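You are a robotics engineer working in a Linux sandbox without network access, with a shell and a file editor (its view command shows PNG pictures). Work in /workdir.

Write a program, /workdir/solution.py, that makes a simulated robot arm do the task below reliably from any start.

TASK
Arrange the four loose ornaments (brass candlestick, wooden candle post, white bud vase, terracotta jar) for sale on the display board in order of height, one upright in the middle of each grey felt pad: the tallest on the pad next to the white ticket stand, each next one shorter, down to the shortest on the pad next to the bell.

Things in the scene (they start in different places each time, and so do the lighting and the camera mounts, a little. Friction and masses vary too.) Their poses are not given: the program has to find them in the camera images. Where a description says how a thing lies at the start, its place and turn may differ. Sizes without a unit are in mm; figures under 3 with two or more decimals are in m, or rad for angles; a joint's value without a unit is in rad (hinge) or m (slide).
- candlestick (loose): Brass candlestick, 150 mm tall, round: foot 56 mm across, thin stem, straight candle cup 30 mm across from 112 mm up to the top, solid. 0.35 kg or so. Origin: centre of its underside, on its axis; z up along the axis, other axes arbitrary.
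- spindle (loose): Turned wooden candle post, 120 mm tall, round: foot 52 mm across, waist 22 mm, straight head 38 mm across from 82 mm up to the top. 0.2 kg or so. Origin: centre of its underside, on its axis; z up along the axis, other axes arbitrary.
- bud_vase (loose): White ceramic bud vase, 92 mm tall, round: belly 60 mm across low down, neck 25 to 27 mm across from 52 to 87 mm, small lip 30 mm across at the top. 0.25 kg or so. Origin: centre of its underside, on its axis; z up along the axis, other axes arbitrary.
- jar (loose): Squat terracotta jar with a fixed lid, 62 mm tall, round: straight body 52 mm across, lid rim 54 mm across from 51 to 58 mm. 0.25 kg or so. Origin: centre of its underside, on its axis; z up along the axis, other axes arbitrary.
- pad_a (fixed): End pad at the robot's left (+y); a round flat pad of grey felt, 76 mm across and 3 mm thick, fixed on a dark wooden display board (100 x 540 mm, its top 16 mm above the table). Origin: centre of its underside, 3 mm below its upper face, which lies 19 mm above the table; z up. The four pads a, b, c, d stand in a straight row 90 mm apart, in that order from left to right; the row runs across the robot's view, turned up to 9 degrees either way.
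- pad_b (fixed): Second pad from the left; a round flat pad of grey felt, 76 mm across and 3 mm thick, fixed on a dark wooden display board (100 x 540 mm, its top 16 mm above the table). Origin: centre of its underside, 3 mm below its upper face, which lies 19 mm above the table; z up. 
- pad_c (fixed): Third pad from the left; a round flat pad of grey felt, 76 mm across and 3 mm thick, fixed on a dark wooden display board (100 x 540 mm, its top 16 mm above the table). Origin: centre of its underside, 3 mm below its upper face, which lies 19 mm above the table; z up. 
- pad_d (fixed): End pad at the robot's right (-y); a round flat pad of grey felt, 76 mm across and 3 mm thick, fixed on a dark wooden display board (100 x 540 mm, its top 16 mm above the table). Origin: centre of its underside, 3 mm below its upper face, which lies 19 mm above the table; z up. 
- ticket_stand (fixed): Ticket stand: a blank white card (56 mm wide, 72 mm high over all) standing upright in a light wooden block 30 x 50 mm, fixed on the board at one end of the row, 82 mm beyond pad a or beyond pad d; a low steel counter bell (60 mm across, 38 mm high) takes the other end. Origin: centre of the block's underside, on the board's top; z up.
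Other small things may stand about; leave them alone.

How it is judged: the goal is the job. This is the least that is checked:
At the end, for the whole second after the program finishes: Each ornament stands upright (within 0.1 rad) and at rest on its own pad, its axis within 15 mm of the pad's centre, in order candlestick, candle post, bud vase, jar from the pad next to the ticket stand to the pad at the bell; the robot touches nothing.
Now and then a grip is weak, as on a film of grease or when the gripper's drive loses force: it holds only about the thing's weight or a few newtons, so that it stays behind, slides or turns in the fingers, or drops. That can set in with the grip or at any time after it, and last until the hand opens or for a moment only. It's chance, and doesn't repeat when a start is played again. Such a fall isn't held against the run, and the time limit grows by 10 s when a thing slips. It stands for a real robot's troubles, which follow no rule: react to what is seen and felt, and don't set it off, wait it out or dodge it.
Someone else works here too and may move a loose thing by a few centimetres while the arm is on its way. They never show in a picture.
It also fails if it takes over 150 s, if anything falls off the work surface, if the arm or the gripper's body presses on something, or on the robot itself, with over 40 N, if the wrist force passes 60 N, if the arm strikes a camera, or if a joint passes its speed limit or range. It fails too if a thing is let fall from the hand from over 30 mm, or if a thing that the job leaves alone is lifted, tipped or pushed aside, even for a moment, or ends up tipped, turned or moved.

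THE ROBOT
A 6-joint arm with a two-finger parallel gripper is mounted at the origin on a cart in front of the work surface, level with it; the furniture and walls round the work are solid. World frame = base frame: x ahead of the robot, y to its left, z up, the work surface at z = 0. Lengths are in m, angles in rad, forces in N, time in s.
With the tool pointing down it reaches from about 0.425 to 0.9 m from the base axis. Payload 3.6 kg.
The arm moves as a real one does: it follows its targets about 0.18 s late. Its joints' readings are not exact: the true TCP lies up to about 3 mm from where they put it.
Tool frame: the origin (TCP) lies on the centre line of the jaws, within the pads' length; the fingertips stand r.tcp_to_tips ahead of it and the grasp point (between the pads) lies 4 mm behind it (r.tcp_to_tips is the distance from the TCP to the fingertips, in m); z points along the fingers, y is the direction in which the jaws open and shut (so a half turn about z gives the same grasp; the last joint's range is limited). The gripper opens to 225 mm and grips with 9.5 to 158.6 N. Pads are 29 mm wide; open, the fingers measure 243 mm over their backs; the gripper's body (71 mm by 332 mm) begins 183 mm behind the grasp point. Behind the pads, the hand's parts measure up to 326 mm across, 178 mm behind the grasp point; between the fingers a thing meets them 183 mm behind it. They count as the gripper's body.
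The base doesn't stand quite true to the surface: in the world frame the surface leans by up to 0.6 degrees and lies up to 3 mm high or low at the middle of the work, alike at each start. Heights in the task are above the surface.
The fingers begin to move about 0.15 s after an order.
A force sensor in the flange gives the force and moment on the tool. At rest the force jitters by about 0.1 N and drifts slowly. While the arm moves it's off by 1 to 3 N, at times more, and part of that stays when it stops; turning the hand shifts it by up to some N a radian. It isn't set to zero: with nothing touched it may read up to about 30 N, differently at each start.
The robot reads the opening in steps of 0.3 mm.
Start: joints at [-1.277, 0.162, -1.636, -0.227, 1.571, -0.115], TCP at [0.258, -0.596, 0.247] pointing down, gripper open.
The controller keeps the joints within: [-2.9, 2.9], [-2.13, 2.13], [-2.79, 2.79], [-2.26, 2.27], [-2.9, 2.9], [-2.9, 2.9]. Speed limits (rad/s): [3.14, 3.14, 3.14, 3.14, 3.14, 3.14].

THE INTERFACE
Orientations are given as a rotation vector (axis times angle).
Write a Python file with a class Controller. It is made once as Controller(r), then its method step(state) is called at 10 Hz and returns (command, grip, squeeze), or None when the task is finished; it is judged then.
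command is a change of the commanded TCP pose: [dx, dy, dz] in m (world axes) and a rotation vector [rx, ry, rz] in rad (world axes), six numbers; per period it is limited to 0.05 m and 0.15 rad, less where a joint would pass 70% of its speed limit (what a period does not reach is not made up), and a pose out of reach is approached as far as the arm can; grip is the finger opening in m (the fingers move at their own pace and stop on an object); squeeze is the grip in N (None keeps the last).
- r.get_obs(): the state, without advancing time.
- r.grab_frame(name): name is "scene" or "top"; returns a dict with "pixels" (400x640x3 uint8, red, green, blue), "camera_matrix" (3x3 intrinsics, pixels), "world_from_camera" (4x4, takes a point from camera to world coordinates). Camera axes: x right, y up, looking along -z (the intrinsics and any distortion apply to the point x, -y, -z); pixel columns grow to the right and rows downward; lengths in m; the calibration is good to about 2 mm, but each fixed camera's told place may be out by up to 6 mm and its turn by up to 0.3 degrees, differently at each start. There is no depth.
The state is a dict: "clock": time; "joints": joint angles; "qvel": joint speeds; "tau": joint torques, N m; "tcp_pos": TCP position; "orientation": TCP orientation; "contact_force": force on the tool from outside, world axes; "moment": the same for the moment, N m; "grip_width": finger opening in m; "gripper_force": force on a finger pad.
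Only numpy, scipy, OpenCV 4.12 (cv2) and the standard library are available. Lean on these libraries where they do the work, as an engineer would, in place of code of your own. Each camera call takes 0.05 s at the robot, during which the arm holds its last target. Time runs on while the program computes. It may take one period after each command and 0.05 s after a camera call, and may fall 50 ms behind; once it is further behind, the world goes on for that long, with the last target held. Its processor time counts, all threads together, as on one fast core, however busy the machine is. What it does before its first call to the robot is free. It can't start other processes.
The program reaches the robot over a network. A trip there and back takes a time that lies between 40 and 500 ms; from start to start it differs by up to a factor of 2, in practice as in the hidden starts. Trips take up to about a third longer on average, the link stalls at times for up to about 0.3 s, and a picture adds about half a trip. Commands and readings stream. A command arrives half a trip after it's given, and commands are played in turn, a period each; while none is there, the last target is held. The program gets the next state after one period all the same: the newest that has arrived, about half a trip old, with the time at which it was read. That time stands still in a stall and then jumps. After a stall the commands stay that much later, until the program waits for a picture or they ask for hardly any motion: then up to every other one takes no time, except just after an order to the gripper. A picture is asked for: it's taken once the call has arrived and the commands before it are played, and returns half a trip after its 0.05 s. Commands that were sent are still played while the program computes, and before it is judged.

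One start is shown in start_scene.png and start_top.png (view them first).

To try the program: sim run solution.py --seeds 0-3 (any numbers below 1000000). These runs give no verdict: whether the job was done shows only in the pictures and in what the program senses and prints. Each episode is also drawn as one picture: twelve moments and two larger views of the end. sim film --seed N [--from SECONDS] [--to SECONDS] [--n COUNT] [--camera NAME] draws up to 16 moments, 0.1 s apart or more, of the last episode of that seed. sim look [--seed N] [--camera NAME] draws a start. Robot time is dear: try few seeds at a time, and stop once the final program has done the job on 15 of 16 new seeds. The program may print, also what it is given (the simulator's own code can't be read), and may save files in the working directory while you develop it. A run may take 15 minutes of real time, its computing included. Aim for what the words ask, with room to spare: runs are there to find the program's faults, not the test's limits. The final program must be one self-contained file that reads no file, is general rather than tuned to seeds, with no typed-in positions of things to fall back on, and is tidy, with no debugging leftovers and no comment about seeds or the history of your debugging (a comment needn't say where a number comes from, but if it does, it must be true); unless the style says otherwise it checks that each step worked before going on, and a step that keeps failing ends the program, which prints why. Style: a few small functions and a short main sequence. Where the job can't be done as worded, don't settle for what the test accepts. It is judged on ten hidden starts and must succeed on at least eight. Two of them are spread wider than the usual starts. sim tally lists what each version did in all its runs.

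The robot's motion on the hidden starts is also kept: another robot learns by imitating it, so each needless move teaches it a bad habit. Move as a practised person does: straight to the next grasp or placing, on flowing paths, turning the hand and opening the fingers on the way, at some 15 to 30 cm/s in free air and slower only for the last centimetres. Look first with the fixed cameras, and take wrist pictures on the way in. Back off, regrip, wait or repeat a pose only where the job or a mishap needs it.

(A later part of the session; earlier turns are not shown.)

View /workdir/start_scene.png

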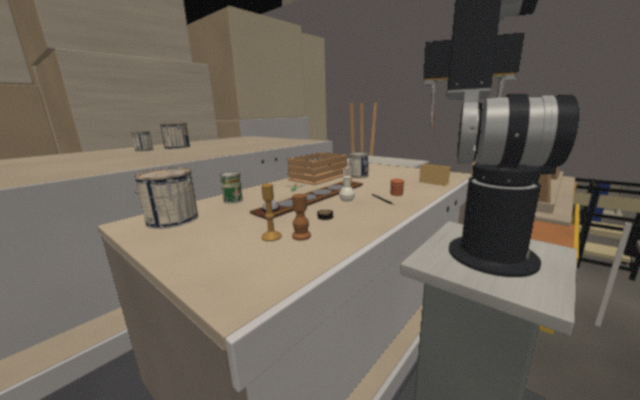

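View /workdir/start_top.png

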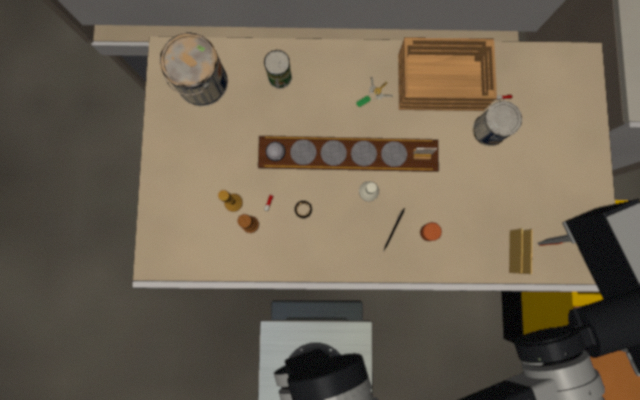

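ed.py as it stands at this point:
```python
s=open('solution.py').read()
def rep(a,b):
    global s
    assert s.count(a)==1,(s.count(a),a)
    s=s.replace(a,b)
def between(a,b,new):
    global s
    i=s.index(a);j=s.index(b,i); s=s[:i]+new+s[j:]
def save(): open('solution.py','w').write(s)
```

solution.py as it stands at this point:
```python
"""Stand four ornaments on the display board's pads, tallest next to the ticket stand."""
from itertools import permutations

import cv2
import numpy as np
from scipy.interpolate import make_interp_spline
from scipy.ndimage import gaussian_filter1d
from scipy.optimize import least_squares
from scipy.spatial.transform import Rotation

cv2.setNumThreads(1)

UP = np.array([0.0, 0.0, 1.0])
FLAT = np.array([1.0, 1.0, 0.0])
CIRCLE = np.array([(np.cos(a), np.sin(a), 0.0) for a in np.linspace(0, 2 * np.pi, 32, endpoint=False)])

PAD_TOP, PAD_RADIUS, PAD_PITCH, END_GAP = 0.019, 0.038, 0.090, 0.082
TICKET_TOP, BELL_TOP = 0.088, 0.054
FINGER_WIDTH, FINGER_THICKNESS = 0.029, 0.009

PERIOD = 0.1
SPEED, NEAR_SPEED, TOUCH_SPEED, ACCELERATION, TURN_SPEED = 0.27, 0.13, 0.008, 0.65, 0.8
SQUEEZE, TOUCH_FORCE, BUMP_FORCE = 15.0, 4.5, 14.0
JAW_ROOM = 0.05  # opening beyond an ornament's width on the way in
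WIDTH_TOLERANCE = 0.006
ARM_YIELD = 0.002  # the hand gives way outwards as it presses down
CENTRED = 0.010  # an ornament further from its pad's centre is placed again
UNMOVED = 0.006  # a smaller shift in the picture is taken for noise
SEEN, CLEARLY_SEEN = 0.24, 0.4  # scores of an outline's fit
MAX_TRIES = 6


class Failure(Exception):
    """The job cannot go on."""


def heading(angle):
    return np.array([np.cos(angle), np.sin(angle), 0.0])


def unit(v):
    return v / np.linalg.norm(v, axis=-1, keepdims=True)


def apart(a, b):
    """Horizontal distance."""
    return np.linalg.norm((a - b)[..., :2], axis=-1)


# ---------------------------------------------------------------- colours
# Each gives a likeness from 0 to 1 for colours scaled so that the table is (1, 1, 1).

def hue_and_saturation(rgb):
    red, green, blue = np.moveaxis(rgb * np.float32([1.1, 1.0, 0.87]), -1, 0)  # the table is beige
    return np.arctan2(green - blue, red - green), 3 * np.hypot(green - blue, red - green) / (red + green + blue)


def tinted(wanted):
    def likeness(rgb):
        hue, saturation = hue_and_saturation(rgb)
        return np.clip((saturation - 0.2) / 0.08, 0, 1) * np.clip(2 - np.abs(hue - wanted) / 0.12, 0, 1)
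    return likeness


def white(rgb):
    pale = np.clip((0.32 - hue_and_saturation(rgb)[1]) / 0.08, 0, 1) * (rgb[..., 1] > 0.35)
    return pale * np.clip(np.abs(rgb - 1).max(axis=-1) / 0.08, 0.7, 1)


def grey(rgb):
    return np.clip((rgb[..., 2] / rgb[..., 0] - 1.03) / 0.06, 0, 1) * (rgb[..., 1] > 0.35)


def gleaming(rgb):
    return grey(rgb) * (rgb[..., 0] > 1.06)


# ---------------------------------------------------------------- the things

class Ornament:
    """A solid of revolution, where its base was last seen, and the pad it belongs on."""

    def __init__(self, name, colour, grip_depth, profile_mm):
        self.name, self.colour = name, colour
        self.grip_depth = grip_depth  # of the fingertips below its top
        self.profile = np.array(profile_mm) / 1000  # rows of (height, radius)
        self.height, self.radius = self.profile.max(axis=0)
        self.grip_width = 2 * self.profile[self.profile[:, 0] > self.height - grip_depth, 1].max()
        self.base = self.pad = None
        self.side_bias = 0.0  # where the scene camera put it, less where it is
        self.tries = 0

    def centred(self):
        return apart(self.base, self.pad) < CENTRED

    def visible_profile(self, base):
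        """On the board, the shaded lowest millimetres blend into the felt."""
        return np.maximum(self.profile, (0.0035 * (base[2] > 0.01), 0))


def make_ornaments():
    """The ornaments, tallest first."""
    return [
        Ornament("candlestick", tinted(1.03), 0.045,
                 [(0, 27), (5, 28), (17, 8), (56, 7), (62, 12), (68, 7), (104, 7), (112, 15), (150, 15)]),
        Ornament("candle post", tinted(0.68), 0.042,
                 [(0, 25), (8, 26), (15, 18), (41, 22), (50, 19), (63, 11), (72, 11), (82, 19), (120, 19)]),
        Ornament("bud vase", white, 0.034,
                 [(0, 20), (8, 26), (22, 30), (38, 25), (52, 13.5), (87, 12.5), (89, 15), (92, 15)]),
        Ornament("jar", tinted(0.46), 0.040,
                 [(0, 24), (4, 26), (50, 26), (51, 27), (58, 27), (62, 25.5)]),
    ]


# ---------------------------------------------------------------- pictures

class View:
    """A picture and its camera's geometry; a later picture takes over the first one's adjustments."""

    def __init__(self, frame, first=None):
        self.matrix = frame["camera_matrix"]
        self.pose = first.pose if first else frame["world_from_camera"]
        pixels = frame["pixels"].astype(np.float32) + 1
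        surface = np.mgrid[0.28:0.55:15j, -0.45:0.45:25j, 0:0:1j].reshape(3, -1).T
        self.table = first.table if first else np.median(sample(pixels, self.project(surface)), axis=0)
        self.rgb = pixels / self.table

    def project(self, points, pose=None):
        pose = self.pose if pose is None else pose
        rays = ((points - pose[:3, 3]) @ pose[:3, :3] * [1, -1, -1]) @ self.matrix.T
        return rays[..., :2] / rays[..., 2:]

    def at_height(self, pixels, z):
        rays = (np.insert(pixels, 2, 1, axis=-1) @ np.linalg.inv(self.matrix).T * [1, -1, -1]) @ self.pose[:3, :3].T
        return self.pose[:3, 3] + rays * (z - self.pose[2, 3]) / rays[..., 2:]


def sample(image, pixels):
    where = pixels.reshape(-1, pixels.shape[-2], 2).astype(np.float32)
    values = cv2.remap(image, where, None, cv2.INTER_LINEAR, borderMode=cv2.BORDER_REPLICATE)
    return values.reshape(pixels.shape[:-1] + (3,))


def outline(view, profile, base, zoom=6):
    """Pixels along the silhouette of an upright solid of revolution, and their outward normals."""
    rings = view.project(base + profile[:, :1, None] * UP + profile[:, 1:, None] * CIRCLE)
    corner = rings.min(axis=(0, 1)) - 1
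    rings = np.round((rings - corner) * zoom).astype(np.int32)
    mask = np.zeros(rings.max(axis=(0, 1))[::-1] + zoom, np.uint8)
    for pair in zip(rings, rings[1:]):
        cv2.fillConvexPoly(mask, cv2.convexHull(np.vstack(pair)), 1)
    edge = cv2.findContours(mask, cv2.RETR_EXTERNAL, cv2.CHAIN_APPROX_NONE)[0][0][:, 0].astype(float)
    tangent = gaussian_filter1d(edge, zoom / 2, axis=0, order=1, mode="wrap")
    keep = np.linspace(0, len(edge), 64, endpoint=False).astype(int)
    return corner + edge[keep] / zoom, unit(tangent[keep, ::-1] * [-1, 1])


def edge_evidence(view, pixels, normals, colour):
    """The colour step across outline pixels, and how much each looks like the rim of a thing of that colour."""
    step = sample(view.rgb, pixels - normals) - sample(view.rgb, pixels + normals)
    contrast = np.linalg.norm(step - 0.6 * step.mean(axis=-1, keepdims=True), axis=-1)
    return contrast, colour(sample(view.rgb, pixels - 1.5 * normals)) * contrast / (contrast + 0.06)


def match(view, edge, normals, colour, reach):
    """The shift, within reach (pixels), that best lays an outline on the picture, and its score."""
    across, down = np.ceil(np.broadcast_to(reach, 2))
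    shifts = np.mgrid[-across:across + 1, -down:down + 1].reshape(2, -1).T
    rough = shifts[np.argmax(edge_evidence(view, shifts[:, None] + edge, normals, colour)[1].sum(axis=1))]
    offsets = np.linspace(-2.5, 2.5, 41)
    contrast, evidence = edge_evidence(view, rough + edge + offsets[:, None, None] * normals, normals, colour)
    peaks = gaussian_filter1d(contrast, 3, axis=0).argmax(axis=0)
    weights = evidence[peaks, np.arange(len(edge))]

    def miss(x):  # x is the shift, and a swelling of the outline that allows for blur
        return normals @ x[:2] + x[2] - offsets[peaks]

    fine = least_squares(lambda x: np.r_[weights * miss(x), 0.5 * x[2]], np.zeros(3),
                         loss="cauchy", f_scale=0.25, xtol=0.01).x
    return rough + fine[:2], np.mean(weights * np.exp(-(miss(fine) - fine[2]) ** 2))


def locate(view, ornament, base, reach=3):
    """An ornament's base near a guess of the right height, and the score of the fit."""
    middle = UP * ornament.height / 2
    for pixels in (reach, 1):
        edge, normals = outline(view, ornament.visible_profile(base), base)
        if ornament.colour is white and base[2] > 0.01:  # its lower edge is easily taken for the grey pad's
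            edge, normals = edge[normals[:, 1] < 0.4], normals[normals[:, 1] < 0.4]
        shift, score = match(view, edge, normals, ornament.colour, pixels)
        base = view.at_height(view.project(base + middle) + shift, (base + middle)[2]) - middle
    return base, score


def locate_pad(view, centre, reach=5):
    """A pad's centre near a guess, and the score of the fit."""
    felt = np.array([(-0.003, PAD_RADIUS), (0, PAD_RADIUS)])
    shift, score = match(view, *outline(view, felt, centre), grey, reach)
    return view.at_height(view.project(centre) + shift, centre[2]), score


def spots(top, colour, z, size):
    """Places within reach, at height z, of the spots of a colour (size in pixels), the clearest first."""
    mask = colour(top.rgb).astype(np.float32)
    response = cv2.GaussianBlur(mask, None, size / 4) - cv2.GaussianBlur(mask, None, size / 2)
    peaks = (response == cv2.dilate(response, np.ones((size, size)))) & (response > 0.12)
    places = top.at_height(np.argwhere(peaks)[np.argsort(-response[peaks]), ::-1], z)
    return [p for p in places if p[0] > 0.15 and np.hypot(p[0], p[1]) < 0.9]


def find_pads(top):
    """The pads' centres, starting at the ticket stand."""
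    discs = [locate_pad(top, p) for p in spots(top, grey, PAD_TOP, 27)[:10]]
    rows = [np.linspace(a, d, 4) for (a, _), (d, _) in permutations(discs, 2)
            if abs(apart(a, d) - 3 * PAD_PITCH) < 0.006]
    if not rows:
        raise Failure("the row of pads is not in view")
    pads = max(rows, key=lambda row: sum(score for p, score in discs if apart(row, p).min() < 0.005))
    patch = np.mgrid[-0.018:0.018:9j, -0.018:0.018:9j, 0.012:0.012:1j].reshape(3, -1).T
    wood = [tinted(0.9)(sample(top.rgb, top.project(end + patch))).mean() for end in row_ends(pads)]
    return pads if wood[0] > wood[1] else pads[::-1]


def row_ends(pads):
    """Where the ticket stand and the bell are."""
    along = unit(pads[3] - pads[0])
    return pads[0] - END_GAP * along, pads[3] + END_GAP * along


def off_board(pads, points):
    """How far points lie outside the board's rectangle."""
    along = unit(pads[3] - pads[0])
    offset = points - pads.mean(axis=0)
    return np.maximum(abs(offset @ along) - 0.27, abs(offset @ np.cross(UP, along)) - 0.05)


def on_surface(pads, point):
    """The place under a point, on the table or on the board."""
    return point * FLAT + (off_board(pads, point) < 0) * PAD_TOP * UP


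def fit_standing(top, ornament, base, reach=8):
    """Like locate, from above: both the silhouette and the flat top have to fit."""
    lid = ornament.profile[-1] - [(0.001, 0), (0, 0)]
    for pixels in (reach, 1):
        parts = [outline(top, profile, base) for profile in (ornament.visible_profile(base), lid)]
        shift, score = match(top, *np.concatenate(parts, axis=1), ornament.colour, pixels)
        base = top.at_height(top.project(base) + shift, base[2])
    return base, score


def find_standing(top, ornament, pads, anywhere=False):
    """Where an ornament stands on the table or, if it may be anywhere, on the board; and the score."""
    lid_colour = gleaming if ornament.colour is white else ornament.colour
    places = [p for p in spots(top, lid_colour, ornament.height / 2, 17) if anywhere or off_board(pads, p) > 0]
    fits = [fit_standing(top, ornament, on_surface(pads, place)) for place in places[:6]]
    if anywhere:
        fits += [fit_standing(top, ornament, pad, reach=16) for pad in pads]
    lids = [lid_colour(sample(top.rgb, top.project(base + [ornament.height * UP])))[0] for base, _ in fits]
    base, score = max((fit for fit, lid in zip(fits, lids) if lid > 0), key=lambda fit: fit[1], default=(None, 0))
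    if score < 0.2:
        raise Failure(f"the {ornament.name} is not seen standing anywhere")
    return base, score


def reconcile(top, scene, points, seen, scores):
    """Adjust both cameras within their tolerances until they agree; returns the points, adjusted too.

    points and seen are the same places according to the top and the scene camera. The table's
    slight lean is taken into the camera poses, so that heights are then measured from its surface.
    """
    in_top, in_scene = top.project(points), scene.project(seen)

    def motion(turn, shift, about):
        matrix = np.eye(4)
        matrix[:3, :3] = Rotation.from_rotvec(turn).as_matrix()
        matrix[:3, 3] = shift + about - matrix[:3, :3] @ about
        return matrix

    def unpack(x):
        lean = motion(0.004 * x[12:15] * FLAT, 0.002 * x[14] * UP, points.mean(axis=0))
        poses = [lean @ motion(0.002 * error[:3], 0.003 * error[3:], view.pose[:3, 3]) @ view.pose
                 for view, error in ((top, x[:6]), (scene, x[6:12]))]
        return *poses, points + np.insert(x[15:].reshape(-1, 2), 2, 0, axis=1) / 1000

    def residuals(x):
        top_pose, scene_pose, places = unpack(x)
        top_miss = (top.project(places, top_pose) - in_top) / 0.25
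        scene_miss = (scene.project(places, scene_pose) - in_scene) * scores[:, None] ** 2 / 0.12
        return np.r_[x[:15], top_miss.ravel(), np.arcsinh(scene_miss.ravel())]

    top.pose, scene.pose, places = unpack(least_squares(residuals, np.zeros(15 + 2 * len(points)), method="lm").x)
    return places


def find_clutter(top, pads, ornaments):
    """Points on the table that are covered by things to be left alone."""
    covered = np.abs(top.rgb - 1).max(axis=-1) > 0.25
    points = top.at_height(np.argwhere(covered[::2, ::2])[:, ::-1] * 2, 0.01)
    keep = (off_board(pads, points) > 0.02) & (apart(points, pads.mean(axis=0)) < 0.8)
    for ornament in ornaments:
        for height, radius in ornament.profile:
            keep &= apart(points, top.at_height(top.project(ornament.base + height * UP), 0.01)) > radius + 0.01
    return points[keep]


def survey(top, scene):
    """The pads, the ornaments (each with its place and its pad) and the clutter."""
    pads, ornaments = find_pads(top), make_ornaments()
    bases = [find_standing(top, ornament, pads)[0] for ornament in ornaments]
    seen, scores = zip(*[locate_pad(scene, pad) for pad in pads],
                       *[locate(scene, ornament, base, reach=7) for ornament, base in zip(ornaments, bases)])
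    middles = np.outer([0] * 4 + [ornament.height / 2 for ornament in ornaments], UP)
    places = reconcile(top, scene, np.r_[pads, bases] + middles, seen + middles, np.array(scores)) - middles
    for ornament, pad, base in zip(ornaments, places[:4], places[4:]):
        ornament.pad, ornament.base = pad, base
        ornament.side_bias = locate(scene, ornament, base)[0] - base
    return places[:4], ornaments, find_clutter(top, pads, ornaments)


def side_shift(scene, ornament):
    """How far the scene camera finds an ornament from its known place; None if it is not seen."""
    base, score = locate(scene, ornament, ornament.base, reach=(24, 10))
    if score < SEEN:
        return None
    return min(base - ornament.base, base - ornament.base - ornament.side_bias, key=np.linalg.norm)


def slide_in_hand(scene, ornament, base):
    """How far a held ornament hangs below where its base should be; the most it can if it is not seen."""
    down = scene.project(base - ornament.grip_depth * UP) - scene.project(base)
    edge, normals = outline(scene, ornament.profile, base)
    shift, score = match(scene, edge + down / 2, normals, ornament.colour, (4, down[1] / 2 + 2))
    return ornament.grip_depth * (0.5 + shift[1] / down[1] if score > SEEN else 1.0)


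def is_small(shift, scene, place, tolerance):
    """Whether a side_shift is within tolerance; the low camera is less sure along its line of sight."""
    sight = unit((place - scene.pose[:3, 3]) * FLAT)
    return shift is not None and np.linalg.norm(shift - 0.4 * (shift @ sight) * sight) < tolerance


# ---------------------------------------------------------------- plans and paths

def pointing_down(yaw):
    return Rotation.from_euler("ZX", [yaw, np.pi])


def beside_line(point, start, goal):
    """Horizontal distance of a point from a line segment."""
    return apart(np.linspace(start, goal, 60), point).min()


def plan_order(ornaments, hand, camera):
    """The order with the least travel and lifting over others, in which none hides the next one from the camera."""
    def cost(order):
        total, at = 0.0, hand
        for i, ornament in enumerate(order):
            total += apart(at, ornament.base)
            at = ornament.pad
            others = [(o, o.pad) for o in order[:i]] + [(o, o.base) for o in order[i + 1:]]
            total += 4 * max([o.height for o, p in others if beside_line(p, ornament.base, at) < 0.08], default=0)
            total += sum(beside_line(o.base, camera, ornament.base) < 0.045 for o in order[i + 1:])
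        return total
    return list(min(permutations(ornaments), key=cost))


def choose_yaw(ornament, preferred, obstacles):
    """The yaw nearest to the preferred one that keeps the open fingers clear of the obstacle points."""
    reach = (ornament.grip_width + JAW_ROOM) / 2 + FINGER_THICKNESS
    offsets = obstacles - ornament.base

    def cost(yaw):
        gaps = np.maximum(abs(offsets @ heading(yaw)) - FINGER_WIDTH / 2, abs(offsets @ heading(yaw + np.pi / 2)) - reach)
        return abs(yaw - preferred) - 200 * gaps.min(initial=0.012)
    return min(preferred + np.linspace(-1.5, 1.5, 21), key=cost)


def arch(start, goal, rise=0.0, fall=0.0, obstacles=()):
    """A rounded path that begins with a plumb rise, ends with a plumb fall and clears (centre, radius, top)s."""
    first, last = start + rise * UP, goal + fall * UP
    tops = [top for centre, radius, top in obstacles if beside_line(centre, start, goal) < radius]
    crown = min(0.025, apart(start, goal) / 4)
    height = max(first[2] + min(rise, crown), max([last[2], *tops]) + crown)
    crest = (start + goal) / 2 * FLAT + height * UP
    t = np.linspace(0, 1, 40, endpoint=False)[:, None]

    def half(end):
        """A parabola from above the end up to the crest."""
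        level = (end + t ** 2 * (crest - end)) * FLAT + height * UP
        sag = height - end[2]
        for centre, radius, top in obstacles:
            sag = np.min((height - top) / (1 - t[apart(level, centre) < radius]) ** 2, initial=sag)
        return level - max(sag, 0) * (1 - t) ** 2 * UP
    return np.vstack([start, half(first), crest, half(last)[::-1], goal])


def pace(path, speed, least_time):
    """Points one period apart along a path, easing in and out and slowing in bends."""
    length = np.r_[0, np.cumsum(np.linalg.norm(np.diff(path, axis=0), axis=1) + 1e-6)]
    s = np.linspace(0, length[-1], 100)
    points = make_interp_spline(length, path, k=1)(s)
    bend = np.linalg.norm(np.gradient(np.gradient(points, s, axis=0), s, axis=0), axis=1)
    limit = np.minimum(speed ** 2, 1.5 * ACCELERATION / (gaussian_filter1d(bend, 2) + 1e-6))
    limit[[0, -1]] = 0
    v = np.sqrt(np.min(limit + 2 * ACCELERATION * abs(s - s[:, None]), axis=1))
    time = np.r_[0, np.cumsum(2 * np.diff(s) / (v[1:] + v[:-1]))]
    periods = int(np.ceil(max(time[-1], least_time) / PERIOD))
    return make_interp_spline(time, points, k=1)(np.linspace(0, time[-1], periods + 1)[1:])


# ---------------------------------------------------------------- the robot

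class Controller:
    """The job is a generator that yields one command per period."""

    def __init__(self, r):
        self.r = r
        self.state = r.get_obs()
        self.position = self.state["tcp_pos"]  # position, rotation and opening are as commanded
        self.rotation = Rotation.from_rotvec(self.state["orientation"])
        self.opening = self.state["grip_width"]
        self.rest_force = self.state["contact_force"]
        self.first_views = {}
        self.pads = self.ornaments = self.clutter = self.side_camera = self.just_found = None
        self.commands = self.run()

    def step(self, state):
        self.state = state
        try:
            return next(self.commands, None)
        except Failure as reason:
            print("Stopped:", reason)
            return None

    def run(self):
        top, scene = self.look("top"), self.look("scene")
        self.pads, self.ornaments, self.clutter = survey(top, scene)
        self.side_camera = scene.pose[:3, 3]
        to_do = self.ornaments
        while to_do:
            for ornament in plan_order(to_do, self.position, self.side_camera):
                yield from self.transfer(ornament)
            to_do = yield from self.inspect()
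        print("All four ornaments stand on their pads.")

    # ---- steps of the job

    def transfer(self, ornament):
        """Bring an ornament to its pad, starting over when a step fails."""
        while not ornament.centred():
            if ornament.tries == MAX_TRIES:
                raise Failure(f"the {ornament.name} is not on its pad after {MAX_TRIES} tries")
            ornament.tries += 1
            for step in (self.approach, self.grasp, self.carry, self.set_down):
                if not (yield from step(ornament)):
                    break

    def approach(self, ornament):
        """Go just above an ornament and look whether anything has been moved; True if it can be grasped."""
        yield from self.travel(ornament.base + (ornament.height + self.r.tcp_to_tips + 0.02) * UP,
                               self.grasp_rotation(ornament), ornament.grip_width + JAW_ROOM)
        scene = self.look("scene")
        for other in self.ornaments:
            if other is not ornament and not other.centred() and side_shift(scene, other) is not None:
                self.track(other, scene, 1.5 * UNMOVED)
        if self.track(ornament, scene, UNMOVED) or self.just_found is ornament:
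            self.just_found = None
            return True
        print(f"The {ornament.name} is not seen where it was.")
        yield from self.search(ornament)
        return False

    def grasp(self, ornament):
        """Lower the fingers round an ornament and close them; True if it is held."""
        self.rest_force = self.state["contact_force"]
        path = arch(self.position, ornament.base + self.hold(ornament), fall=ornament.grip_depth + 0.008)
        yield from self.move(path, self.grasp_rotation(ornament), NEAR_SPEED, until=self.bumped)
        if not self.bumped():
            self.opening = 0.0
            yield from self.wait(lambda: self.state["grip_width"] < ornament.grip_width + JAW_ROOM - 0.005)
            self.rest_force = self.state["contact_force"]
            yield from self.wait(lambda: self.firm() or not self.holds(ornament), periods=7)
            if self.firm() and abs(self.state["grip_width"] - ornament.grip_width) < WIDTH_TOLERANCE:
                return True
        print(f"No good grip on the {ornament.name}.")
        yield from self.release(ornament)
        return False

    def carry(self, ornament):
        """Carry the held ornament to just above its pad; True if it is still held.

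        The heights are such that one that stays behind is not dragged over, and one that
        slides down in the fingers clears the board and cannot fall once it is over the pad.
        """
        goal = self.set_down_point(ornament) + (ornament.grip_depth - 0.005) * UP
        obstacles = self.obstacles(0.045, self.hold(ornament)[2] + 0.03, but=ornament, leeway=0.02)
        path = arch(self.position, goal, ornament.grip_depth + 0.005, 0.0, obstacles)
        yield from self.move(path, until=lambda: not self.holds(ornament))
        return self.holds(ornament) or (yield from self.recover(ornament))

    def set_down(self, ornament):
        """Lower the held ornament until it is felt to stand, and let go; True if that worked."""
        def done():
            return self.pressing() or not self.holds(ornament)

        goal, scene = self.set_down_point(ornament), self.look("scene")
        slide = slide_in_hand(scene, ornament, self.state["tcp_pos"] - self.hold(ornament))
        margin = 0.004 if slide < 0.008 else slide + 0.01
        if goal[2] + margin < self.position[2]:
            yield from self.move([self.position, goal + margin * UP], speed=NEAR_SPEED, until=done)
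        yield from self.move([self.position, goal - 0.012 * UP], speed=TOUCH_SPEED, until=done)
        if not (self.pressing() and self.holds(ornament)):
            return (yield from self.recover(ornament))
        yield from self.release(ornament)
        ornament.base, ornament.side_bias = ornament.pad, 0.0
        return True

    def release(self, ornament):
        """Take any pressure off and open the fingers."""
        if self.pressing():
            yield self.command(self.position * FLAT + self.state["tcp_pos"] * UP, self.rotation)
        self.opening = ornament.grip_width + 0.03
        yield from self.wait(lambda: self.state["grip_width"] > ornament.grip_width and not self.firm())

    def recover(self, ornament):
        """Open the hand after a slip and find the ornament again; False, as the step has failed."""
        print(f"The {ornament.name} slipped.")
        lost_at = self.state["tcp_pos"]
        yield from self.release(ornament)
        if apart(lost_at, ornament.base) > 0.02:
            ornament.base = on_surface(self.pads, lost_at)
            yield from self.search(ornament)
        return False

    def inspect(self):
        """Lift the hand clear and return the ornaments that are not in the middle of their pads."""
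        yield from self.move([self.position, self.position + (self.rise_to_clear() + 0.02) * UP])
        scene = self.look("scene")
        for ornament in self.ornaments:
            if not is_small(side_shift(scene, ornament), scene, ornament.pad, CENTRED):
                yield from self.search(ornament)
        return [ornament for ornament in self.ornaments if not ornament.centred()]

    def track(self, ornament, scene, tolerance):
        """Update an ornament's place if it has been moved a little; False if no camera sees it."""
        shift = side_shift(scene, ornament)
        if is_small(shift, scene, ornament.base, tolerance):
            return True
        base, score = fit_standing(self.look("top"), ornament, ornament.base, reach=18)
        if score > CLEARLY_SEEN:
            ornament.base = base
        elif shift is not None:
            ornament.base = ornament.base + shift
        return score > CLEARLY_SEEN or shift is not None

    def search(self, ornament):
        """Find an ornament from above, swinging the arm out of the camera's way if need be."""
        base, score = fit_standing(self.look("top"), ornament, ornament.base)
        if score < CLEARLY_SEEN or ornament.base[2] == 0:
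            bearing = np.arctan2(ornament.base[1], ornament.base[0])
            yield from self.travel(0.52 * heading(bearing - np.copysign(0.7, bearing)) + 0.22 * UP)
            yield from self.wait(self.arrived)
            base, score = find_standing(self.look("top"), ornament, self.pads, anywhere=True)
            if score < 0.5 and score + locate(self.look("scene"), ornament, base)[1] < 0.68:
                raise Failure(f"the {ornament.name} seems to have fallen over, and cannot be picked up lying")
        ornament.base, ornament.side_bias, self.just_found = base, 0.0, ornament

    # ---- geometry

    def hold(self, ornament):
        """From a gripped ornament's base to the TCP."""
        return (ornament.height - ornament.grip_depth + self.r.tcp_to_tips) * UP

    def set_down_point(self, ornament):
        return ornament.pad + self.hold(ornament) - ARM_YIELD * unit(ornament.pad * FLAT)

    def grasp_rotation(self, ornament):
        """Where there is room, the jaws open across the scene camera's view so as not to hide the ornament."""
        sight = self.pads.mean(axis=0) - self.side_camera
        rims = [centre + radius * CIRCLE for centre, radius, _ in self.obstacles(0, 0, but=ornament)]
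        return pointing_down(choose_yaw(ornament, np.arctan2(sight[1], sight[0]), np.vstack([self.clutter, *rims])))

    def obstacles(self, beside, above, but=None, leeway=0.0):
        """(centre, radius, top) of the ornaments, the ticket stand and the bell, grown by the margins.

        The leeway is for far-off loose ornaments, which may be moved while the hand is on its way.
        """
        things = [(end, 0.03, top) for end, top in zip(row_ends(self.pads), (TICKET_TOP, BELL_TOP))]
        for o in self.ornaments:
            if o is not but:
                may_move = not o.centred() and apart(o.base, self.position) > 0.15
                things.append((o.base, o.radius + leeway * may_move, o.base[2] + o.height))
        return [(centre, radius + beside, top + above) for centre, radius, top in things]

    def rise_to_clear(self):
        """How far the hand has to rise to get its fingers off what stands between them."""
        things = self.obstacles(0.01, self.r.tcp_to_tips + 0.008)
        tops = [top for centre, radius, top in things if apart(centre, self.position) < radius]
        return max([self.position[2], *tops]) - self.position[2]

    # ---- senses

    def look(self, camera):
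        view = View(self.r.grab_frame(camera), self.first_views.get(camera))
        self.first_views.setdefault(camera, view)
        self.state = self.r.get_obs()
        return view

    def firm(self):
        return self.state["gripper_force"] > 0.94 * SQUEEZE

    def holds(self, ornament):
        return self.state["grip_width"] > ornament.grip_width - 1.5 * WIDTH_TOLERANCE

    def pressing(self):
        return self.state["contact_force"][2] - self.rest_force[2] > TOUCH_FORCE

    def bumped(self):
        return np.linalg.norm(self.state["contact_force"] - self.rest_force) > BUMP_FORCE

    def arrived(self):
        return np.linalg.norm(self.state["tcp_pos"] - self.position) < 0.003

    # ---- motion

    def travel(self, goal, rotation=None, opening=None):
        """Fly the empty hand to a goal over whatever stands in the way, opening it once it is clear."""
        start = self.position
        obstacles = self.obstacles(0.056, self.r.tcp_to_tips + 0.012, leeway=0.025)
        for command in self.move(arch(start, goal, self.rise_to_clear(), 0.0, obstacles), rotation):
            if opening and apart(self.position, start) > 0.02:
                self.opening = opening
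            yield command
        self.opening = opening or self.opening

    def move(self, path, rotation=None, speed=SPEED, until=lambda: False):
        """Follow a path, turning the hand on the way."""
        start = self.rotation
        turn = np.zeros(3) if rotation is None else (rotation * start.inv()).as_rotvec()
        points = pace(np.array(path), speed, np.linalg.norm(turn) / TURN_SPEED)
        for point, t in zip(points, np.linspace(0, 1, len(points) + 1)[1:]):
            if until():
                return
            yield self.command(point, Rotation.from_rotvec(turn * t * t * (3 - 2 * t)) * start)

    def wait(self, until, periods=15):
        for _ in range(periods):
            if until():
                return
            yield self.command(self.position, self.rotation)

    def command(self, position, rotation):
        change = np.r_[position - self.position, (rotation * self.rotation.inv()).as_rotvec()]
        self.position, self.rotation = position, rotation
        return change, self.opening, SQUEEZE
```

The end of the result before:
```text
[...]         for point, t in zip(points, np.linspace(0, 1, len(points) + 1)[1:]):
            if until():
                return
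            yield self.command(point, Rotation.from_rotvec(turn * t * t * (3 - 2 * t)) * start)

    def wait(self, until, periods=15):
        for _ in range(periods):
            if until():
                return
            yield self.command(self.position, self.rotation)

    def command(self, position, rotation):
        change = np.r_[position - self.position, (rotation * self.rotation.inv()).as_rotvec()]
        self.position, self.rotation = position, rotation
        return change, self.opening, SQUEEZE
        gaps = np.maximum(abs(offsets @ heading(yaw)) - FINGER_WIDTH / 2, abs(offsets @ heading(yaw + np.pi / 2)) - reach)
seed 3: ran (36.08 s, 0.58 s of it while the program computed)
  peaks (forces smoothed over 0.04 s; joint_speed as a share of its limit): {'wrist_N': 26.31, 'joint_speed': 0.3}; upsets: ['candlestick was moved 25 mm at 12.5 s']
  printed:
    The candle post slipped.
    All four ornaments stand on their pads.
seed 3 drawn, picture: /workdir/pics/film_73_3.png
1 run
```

```bash
cd /workdir; python3 - <<'E'
from ed import *
rep('''        def done():
            return self.pressing() or not self.holds(ornament)
''','''        def done():  # a light touch counts only once the arm has slowed to a creep
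            creeping = self.state["tcp_pos"][2] - self.position[2] < 0.012
            return self.pressing() and (creeping or self.bumped()) or not self.holds(ornament)
''')
rep("periods=7)","periods=10)")
rep('''        gaps = np.maximum(abs(offsets @ heading(yaw)) - FINGER_WIDTH / 2, abs(offsets @ heading(yaw + np.pi / 2)) - reach)
''','''        across, along = abs(offsets @ heading(yaw)), abs(offsets @ heading(yaw + np.pi / 2))
        gaps = np.maximum(across - FINGER_WIDTH / 2, along - reach)
''')
rep('''        if self.track(ornament, scene, UNMOVED) or self.just_found is ornament:
''','''        if self.track(ornament, scene, UNMOVED) or self.just_found is ornament:  # if hidden, trust a fresh search
''')
rep("if score < CLEARLY_SEEN or ornament.base[2] == 0:","if score < CLEARLY_SEEN or off_board(self.pads, base) > 0:")
save()
E
cat > fin.py <<'E'
import cv2,numpy as np,glob,os,sys
R=[]
for s in sys.argv[1:]:
    im=cv2.imread(max(glob.glob('pics/film_*_%s.png'%s),key=os.path.getmtime))
    a=np.hstack([cv2.resize(im[780:890,170:430],None,fx=2.2,fy=2.2,interpolation=2),cv2.resize(im[835:945,770:950],None,fx=2.2,fy=2.2,interpolation=2)]);cv2.putText(a,s,(5,20),0,.7,(0,0,255),2);R.append(a)
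cv2.imwrite('z.png',np.vstack([np.hstack(R[i:i+2]) for i in range(0,len(R),2)]))
E
sim run solution.py --seeds 1000 | grep -v drawn | tee o.txt; grep -q "All four" o.txt && sim run solution.py --seeds 1001-1007 | grep -v drawn && python3 fin.py $(seq 1000 1007)
```

View /workdir/z.png

```text
seed 1000: ran (37.48 s, 0.52 s of it while the program computed)
  peaks (forces smoothed over 0.04 s; joint_speed as a share of its limit): {'wrist_N': 21.81, 'joint_speed': 0.26}; upsets: ['candlestick was moved 30 mm at 2.5 s']
  printed:
    All four ornaments stand on their pads.
1 run
seed 1001: ran (34.7 s, 0.5 s of it while the program computed)
  peaks (forces smoothed over 0.04 s; joint_speed as a share of its limit): {'wrist_N': 16.18, 'joint_speed': 0.31}; upsets: ['candlestick was moved 31 mm at 15.5 s']
  printed:
    All four ornaments stand on their pads.
seed 1002: ran (37.21 s, 0.56 s of it while the program computed)
  peaks (forces smoothed over 0.04 s; joint_speed as a share of its limit): {'wrist_N': 22.93, 'joint_speed': 0.28}
  printed:
    All four ornaments stand on their pads.
seed 1003: ran (33.74 s, 0.57 s of it while the program computed)
  peaks (forces smoothed over 0.04 s; joint_speed as a share of its limit): {'wrist_N': 26.85, 'joint_speed': 0.29}; upsets: ['candlestick was moved 34 mm at 1.8 s']
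  printed:
    All four ornaments stand on their pads.
seed 1004: ran (33.86 s, 0.49 s of it while the program computed)
  peaks (forces smoothed over 0.04 s; joint_speed as a share of its limit): {'wrist_N': 20.7, 'joint_speed': 0.26}; upsets: ['candlestick was moved 32 mm at 10.1 s']
  printed:
    All four ornaments stand on their pads.
seed 1005: ran (36.06 s, 0.56 s of it while the program computed)
  peaks (forces smoothed over 0.04 s; joint_speed as a share of its limit): {'wrist_N': 22.97, 'joint_speed': 0.32}
  printed:
    All four ornaments stand on their pads.
seed 1006: ran (34.96 s, 0.54 s of it while the program computed)
  peaks (forces smoothed over 0.04 s; joint_speed as a share of its limit): {'wrist_N': 22.32, 'joint_speed': 0.26}; upsets: ['candlestick was moved 27 mm at 6.0 s']
  printed:
    All four ornaments stand on their pads.
seed 1007: ran (37.63 s, 0.53 s of it while the program computed)
  peaks (forces smoothed over 0.04 s; joint_speed as a share of its limit): {'wrist_N': 18.98, 'joint_speed': 0.28}; upsets: ['candlestick was moved 19 mm at 6.4 s']
  printed:
    All four ornaments stand on their pads.
7 run
```

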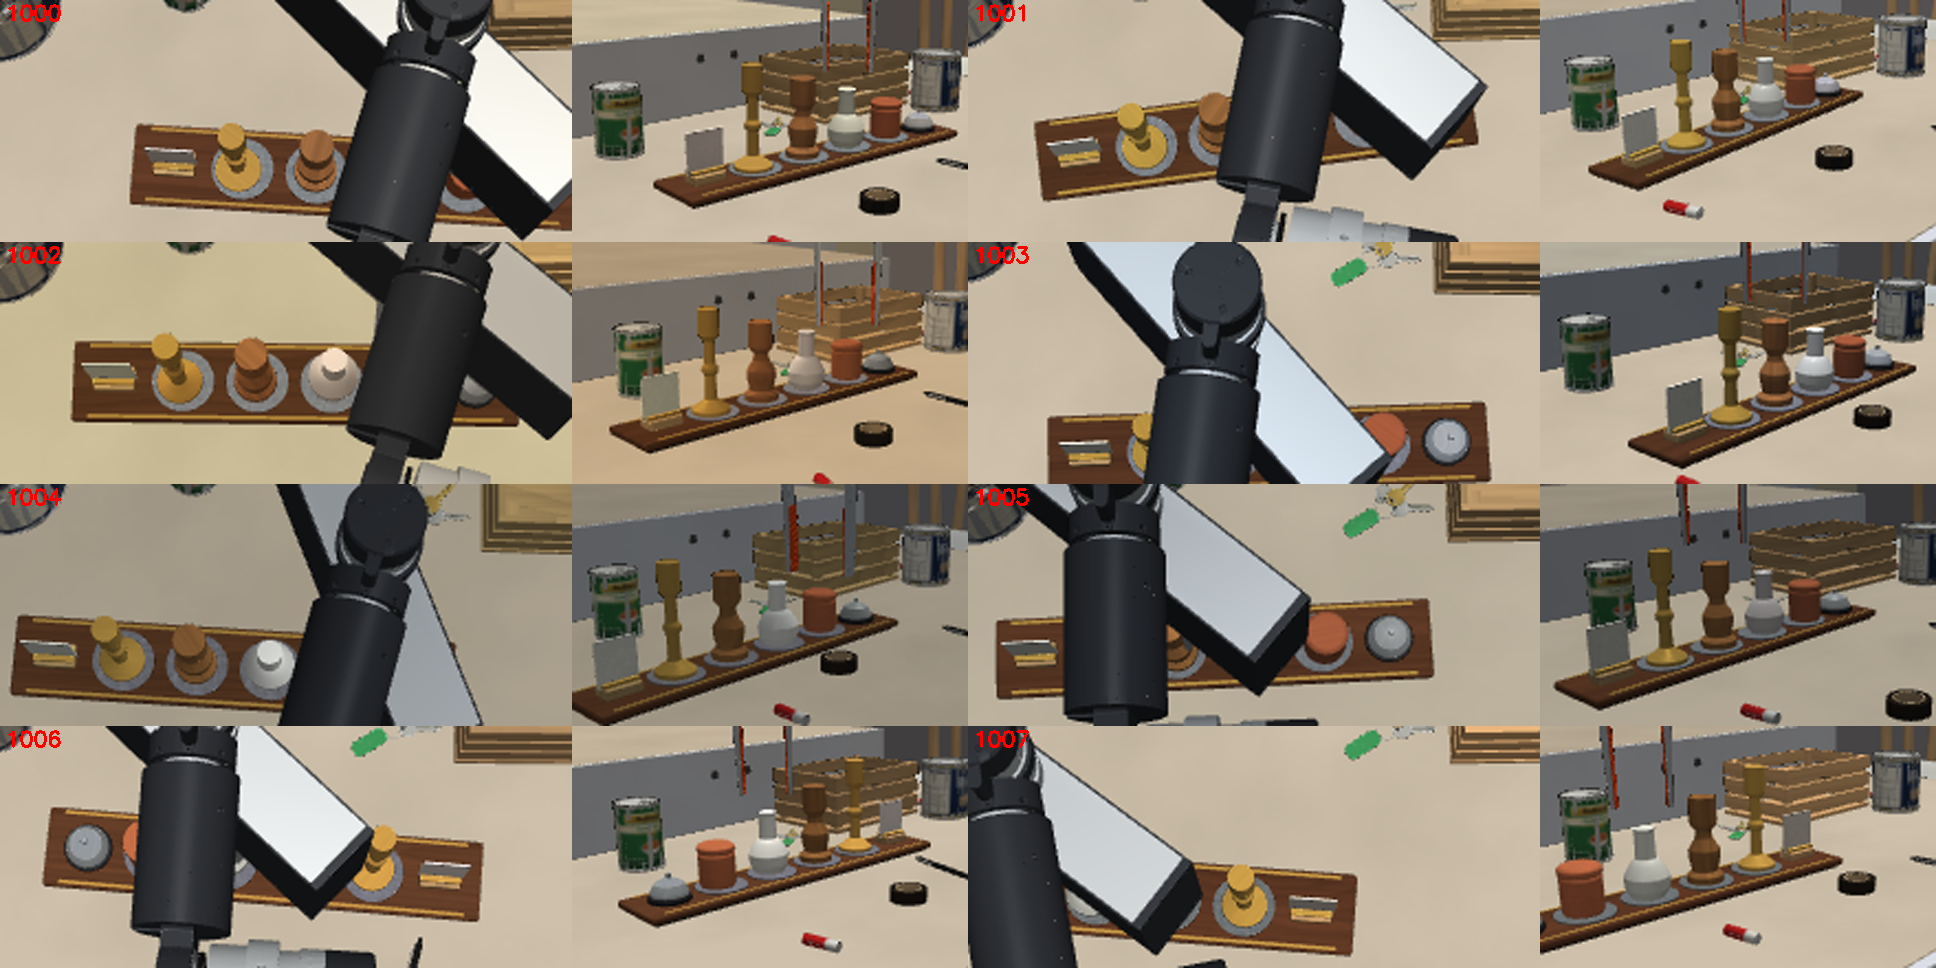

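```bash
cd /workdir; sim run solution.py --seeds 1008-1015 | grep -v drawn && python3 fin.py $(seq 1008 1015); sim tally
```

View /workdir/z.png

```text
seed 1008: ran (34.29 s, 0.52 s of it while the program computed)
  peaks (forces smoothed over 0.04 s; joint_speed as a share of its limit): {'wrist_N': 26.58, 'joint_speed': 0.27}; upsets: ['candlestick was moved 19 mm at 2.8 s']
  printed:
    All four ornaments stand on their pads.
seed 1009: ran (31.99 s, 0.49 s of it while the program computed)
  peaks (forces smoothed over 0.04 s; joint_speed as a share of its limit): {'wrist_N': 17.64, 'joint_speed': 0.25}; upsets: ['candlestick was moved 32 mm at 16.5 s']
  printed:
    All four ornaments stand on their pads.
seed 1010: ran (32.07 s, 0.47 s of it while the program computed)
  peaks (forces smoothed over 0.04 s; joint_speed as a share of its limit): {'wrist_N': 18.74, 'joint_speed': 0.23}
  printed:
    All four ornaments stand on their pads.
seed 1011: ran (33.62 s, 0.52 s of it while the program computed)
  peaks (forces smoothed over 0.04 s; joint_speed as a share of its limit): {'wrist_N': 19.72, 'joint_speed': 0.25}; upsets: ['candlestick was moved 32 mm at 3.0 s']
  printed:
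    All four ornaments stand on their pads.
seed 1012: ran (32.64 s, 0.51 s of it while the program computed)
  peaks (forces smoothed over 0.04 s; joint_speed as a share of its limit): {'wrist_N': 17.26, 'joint_speed': 0.23}
  printed:
    All four ornaments stand on their pads.
seed 1013: ran (36.51 s, 0.62 s of it while the program computed)
  peaks (forces smoothed over 0.04 s; joint_speed as a share of its limit): {'wrist_N': 15.92, 'joint_speed': 0.25}; upsets: ['candlestick was moved 30 mm at 3.0 s']
  printed:
    All four ornaments stand on their pads.
seed 1014: ran (33.32 s, 0.55 s of it while the program computed)
  peaks (forces smoothed over 0.04 s; joint_speed as a share of its limit): {'wrist_N': 16.12, 'joint_speed': 0.26}
  printed:
    All four ornaments stand on their pads.
seed 1015: ran (32.66 s, 0.5 s of it while the program computed)
  peaks (forces smoothed over 0.04 s; joint_speed as a share of its limit): {'wrist_N': 17.32, 'joint_speed': 0.3}; upsets: ['candlestick was moved 29 mm at 15.9 s']
  printed:
    All four ornaments stand on their pads.
8 run
versions 1-1: 12 runs
version 2, probe.py: 1 runs, on seeds 0; peak wrist force 3 N, highest fall 0 mm, largest shift of a thing to be left alone 0 mm
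version 3, dev.py: 8 runs, on seeds 0-7; peak wrist force 42 N, highest fall 2 mm, largest shift of a thing to be left alone 0 mm
version 4, dev.py: 8 runs, on seeds 2-9; peak wrist force 24 N, highest fall 0 mm, largest shift of a thing to be left alone 0 mm
version 5, dev_slide.py: 2 runs, on seeds 10-11; peak wrist force 61 N, highest fall 0 mm, largest shift of a thing to be left alone 0 mm
version 6, dev.py: 12 runs, on seeds 12-23; peak wrist force 29 N, highest fall 0 mm, largest shift of a thing to be left alone 0 mm
version 7, dev_slide.py: 2 runs, on seeds 10-11; peak wrist force 3 N, highest fall 0 mm, largest shift of a thing to be left alone 0 mm
version 8, dev.py: 12 runs, on seeds 21,24-34; peak wrist force 3 N, highest fall 0 mm, largest shift of a thing to be left alone 0 mm
version 9, dev.py: 9 runs, on seeds 21,24-31; peak wrist force 30 N, highest fall 0 mm, largest shift of a thing to be left alone 0 mm
version 10, dev_slide.py: 2 runs, on seeds 10-11; peak wrist force 18 N, highest fall 0 mm, largest shift of a thing to be left alone 0 mm
version 11, dev_drop.py: 4 runs, on seeds 12-15; peak wrist force 8 N, highest fall 98 mm, largest shift of a thing to be left alone 34 mm
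version 12, solution.py: 1 runs, on seeds 3; peak wrist force 26 N, highest fall 0 mm, largest shift of a thing to be left alone 0 mm
version 13, solution.py as it stands: 16 runs, on seeds 1000-1015; peak wrist force 27 N, highest fall 0 mm, largest shift of a thing to be left alone 0 mm
```

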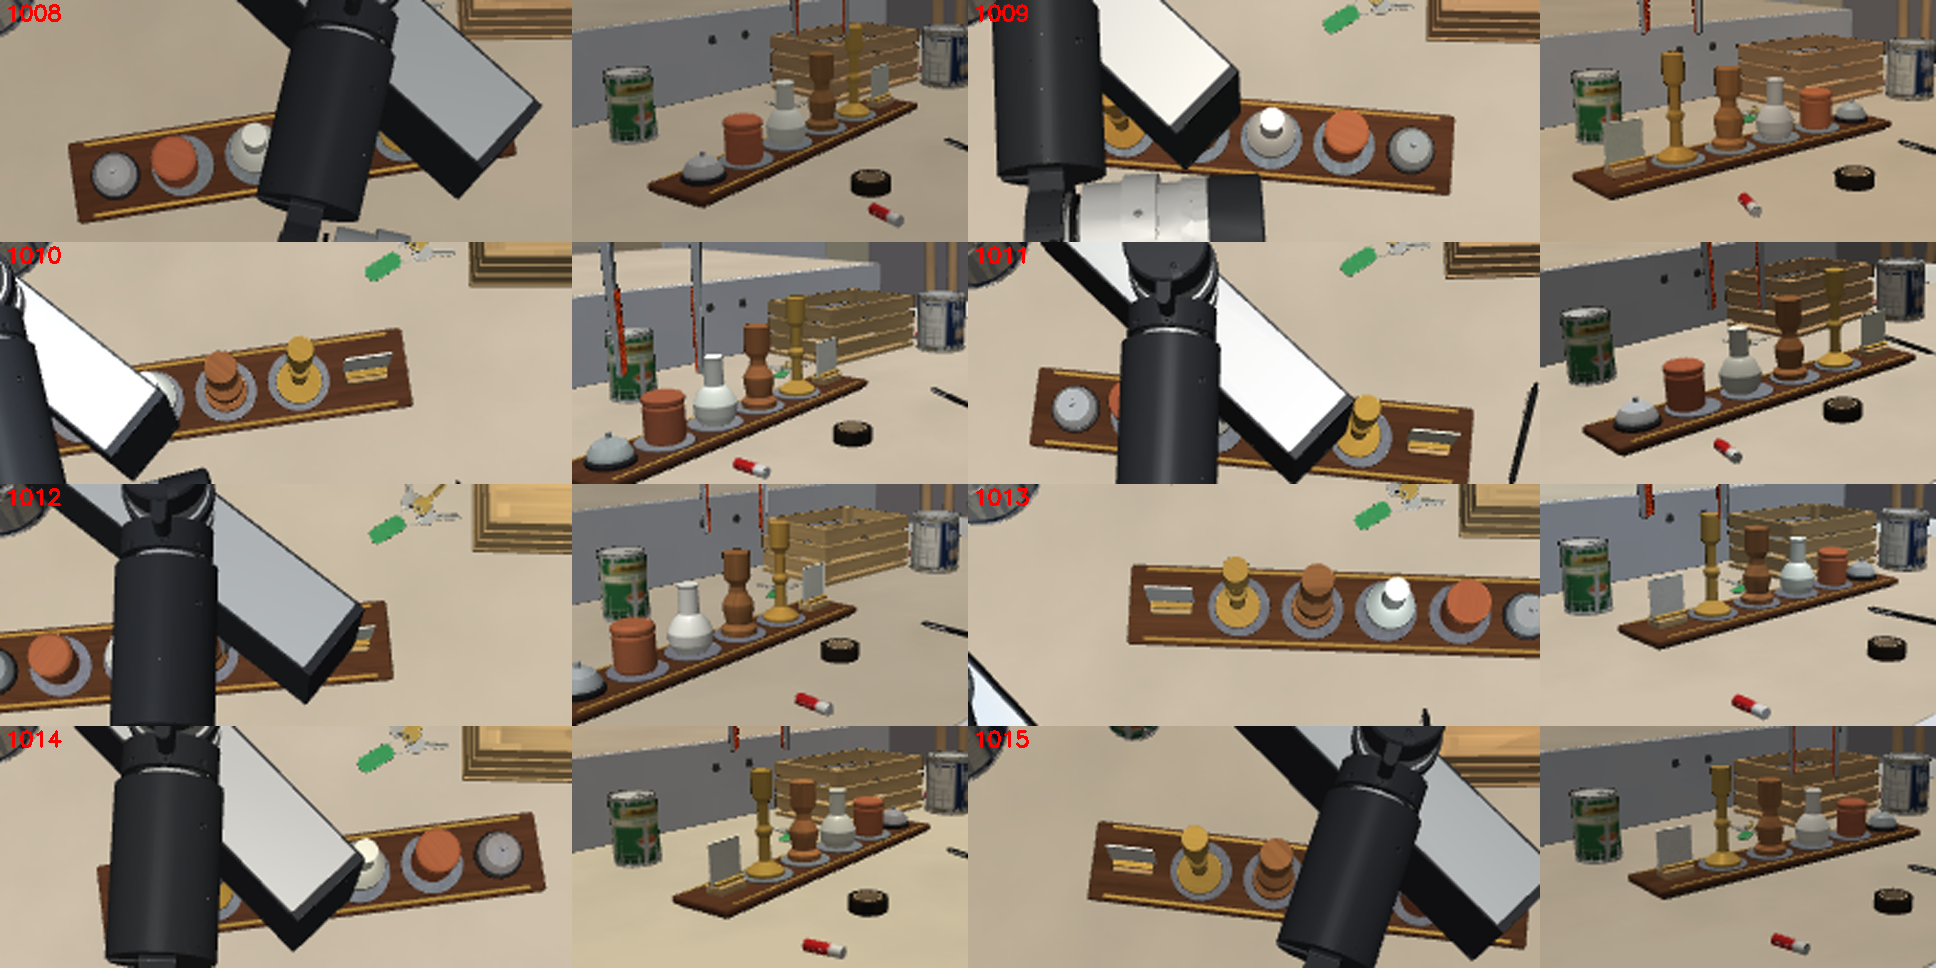

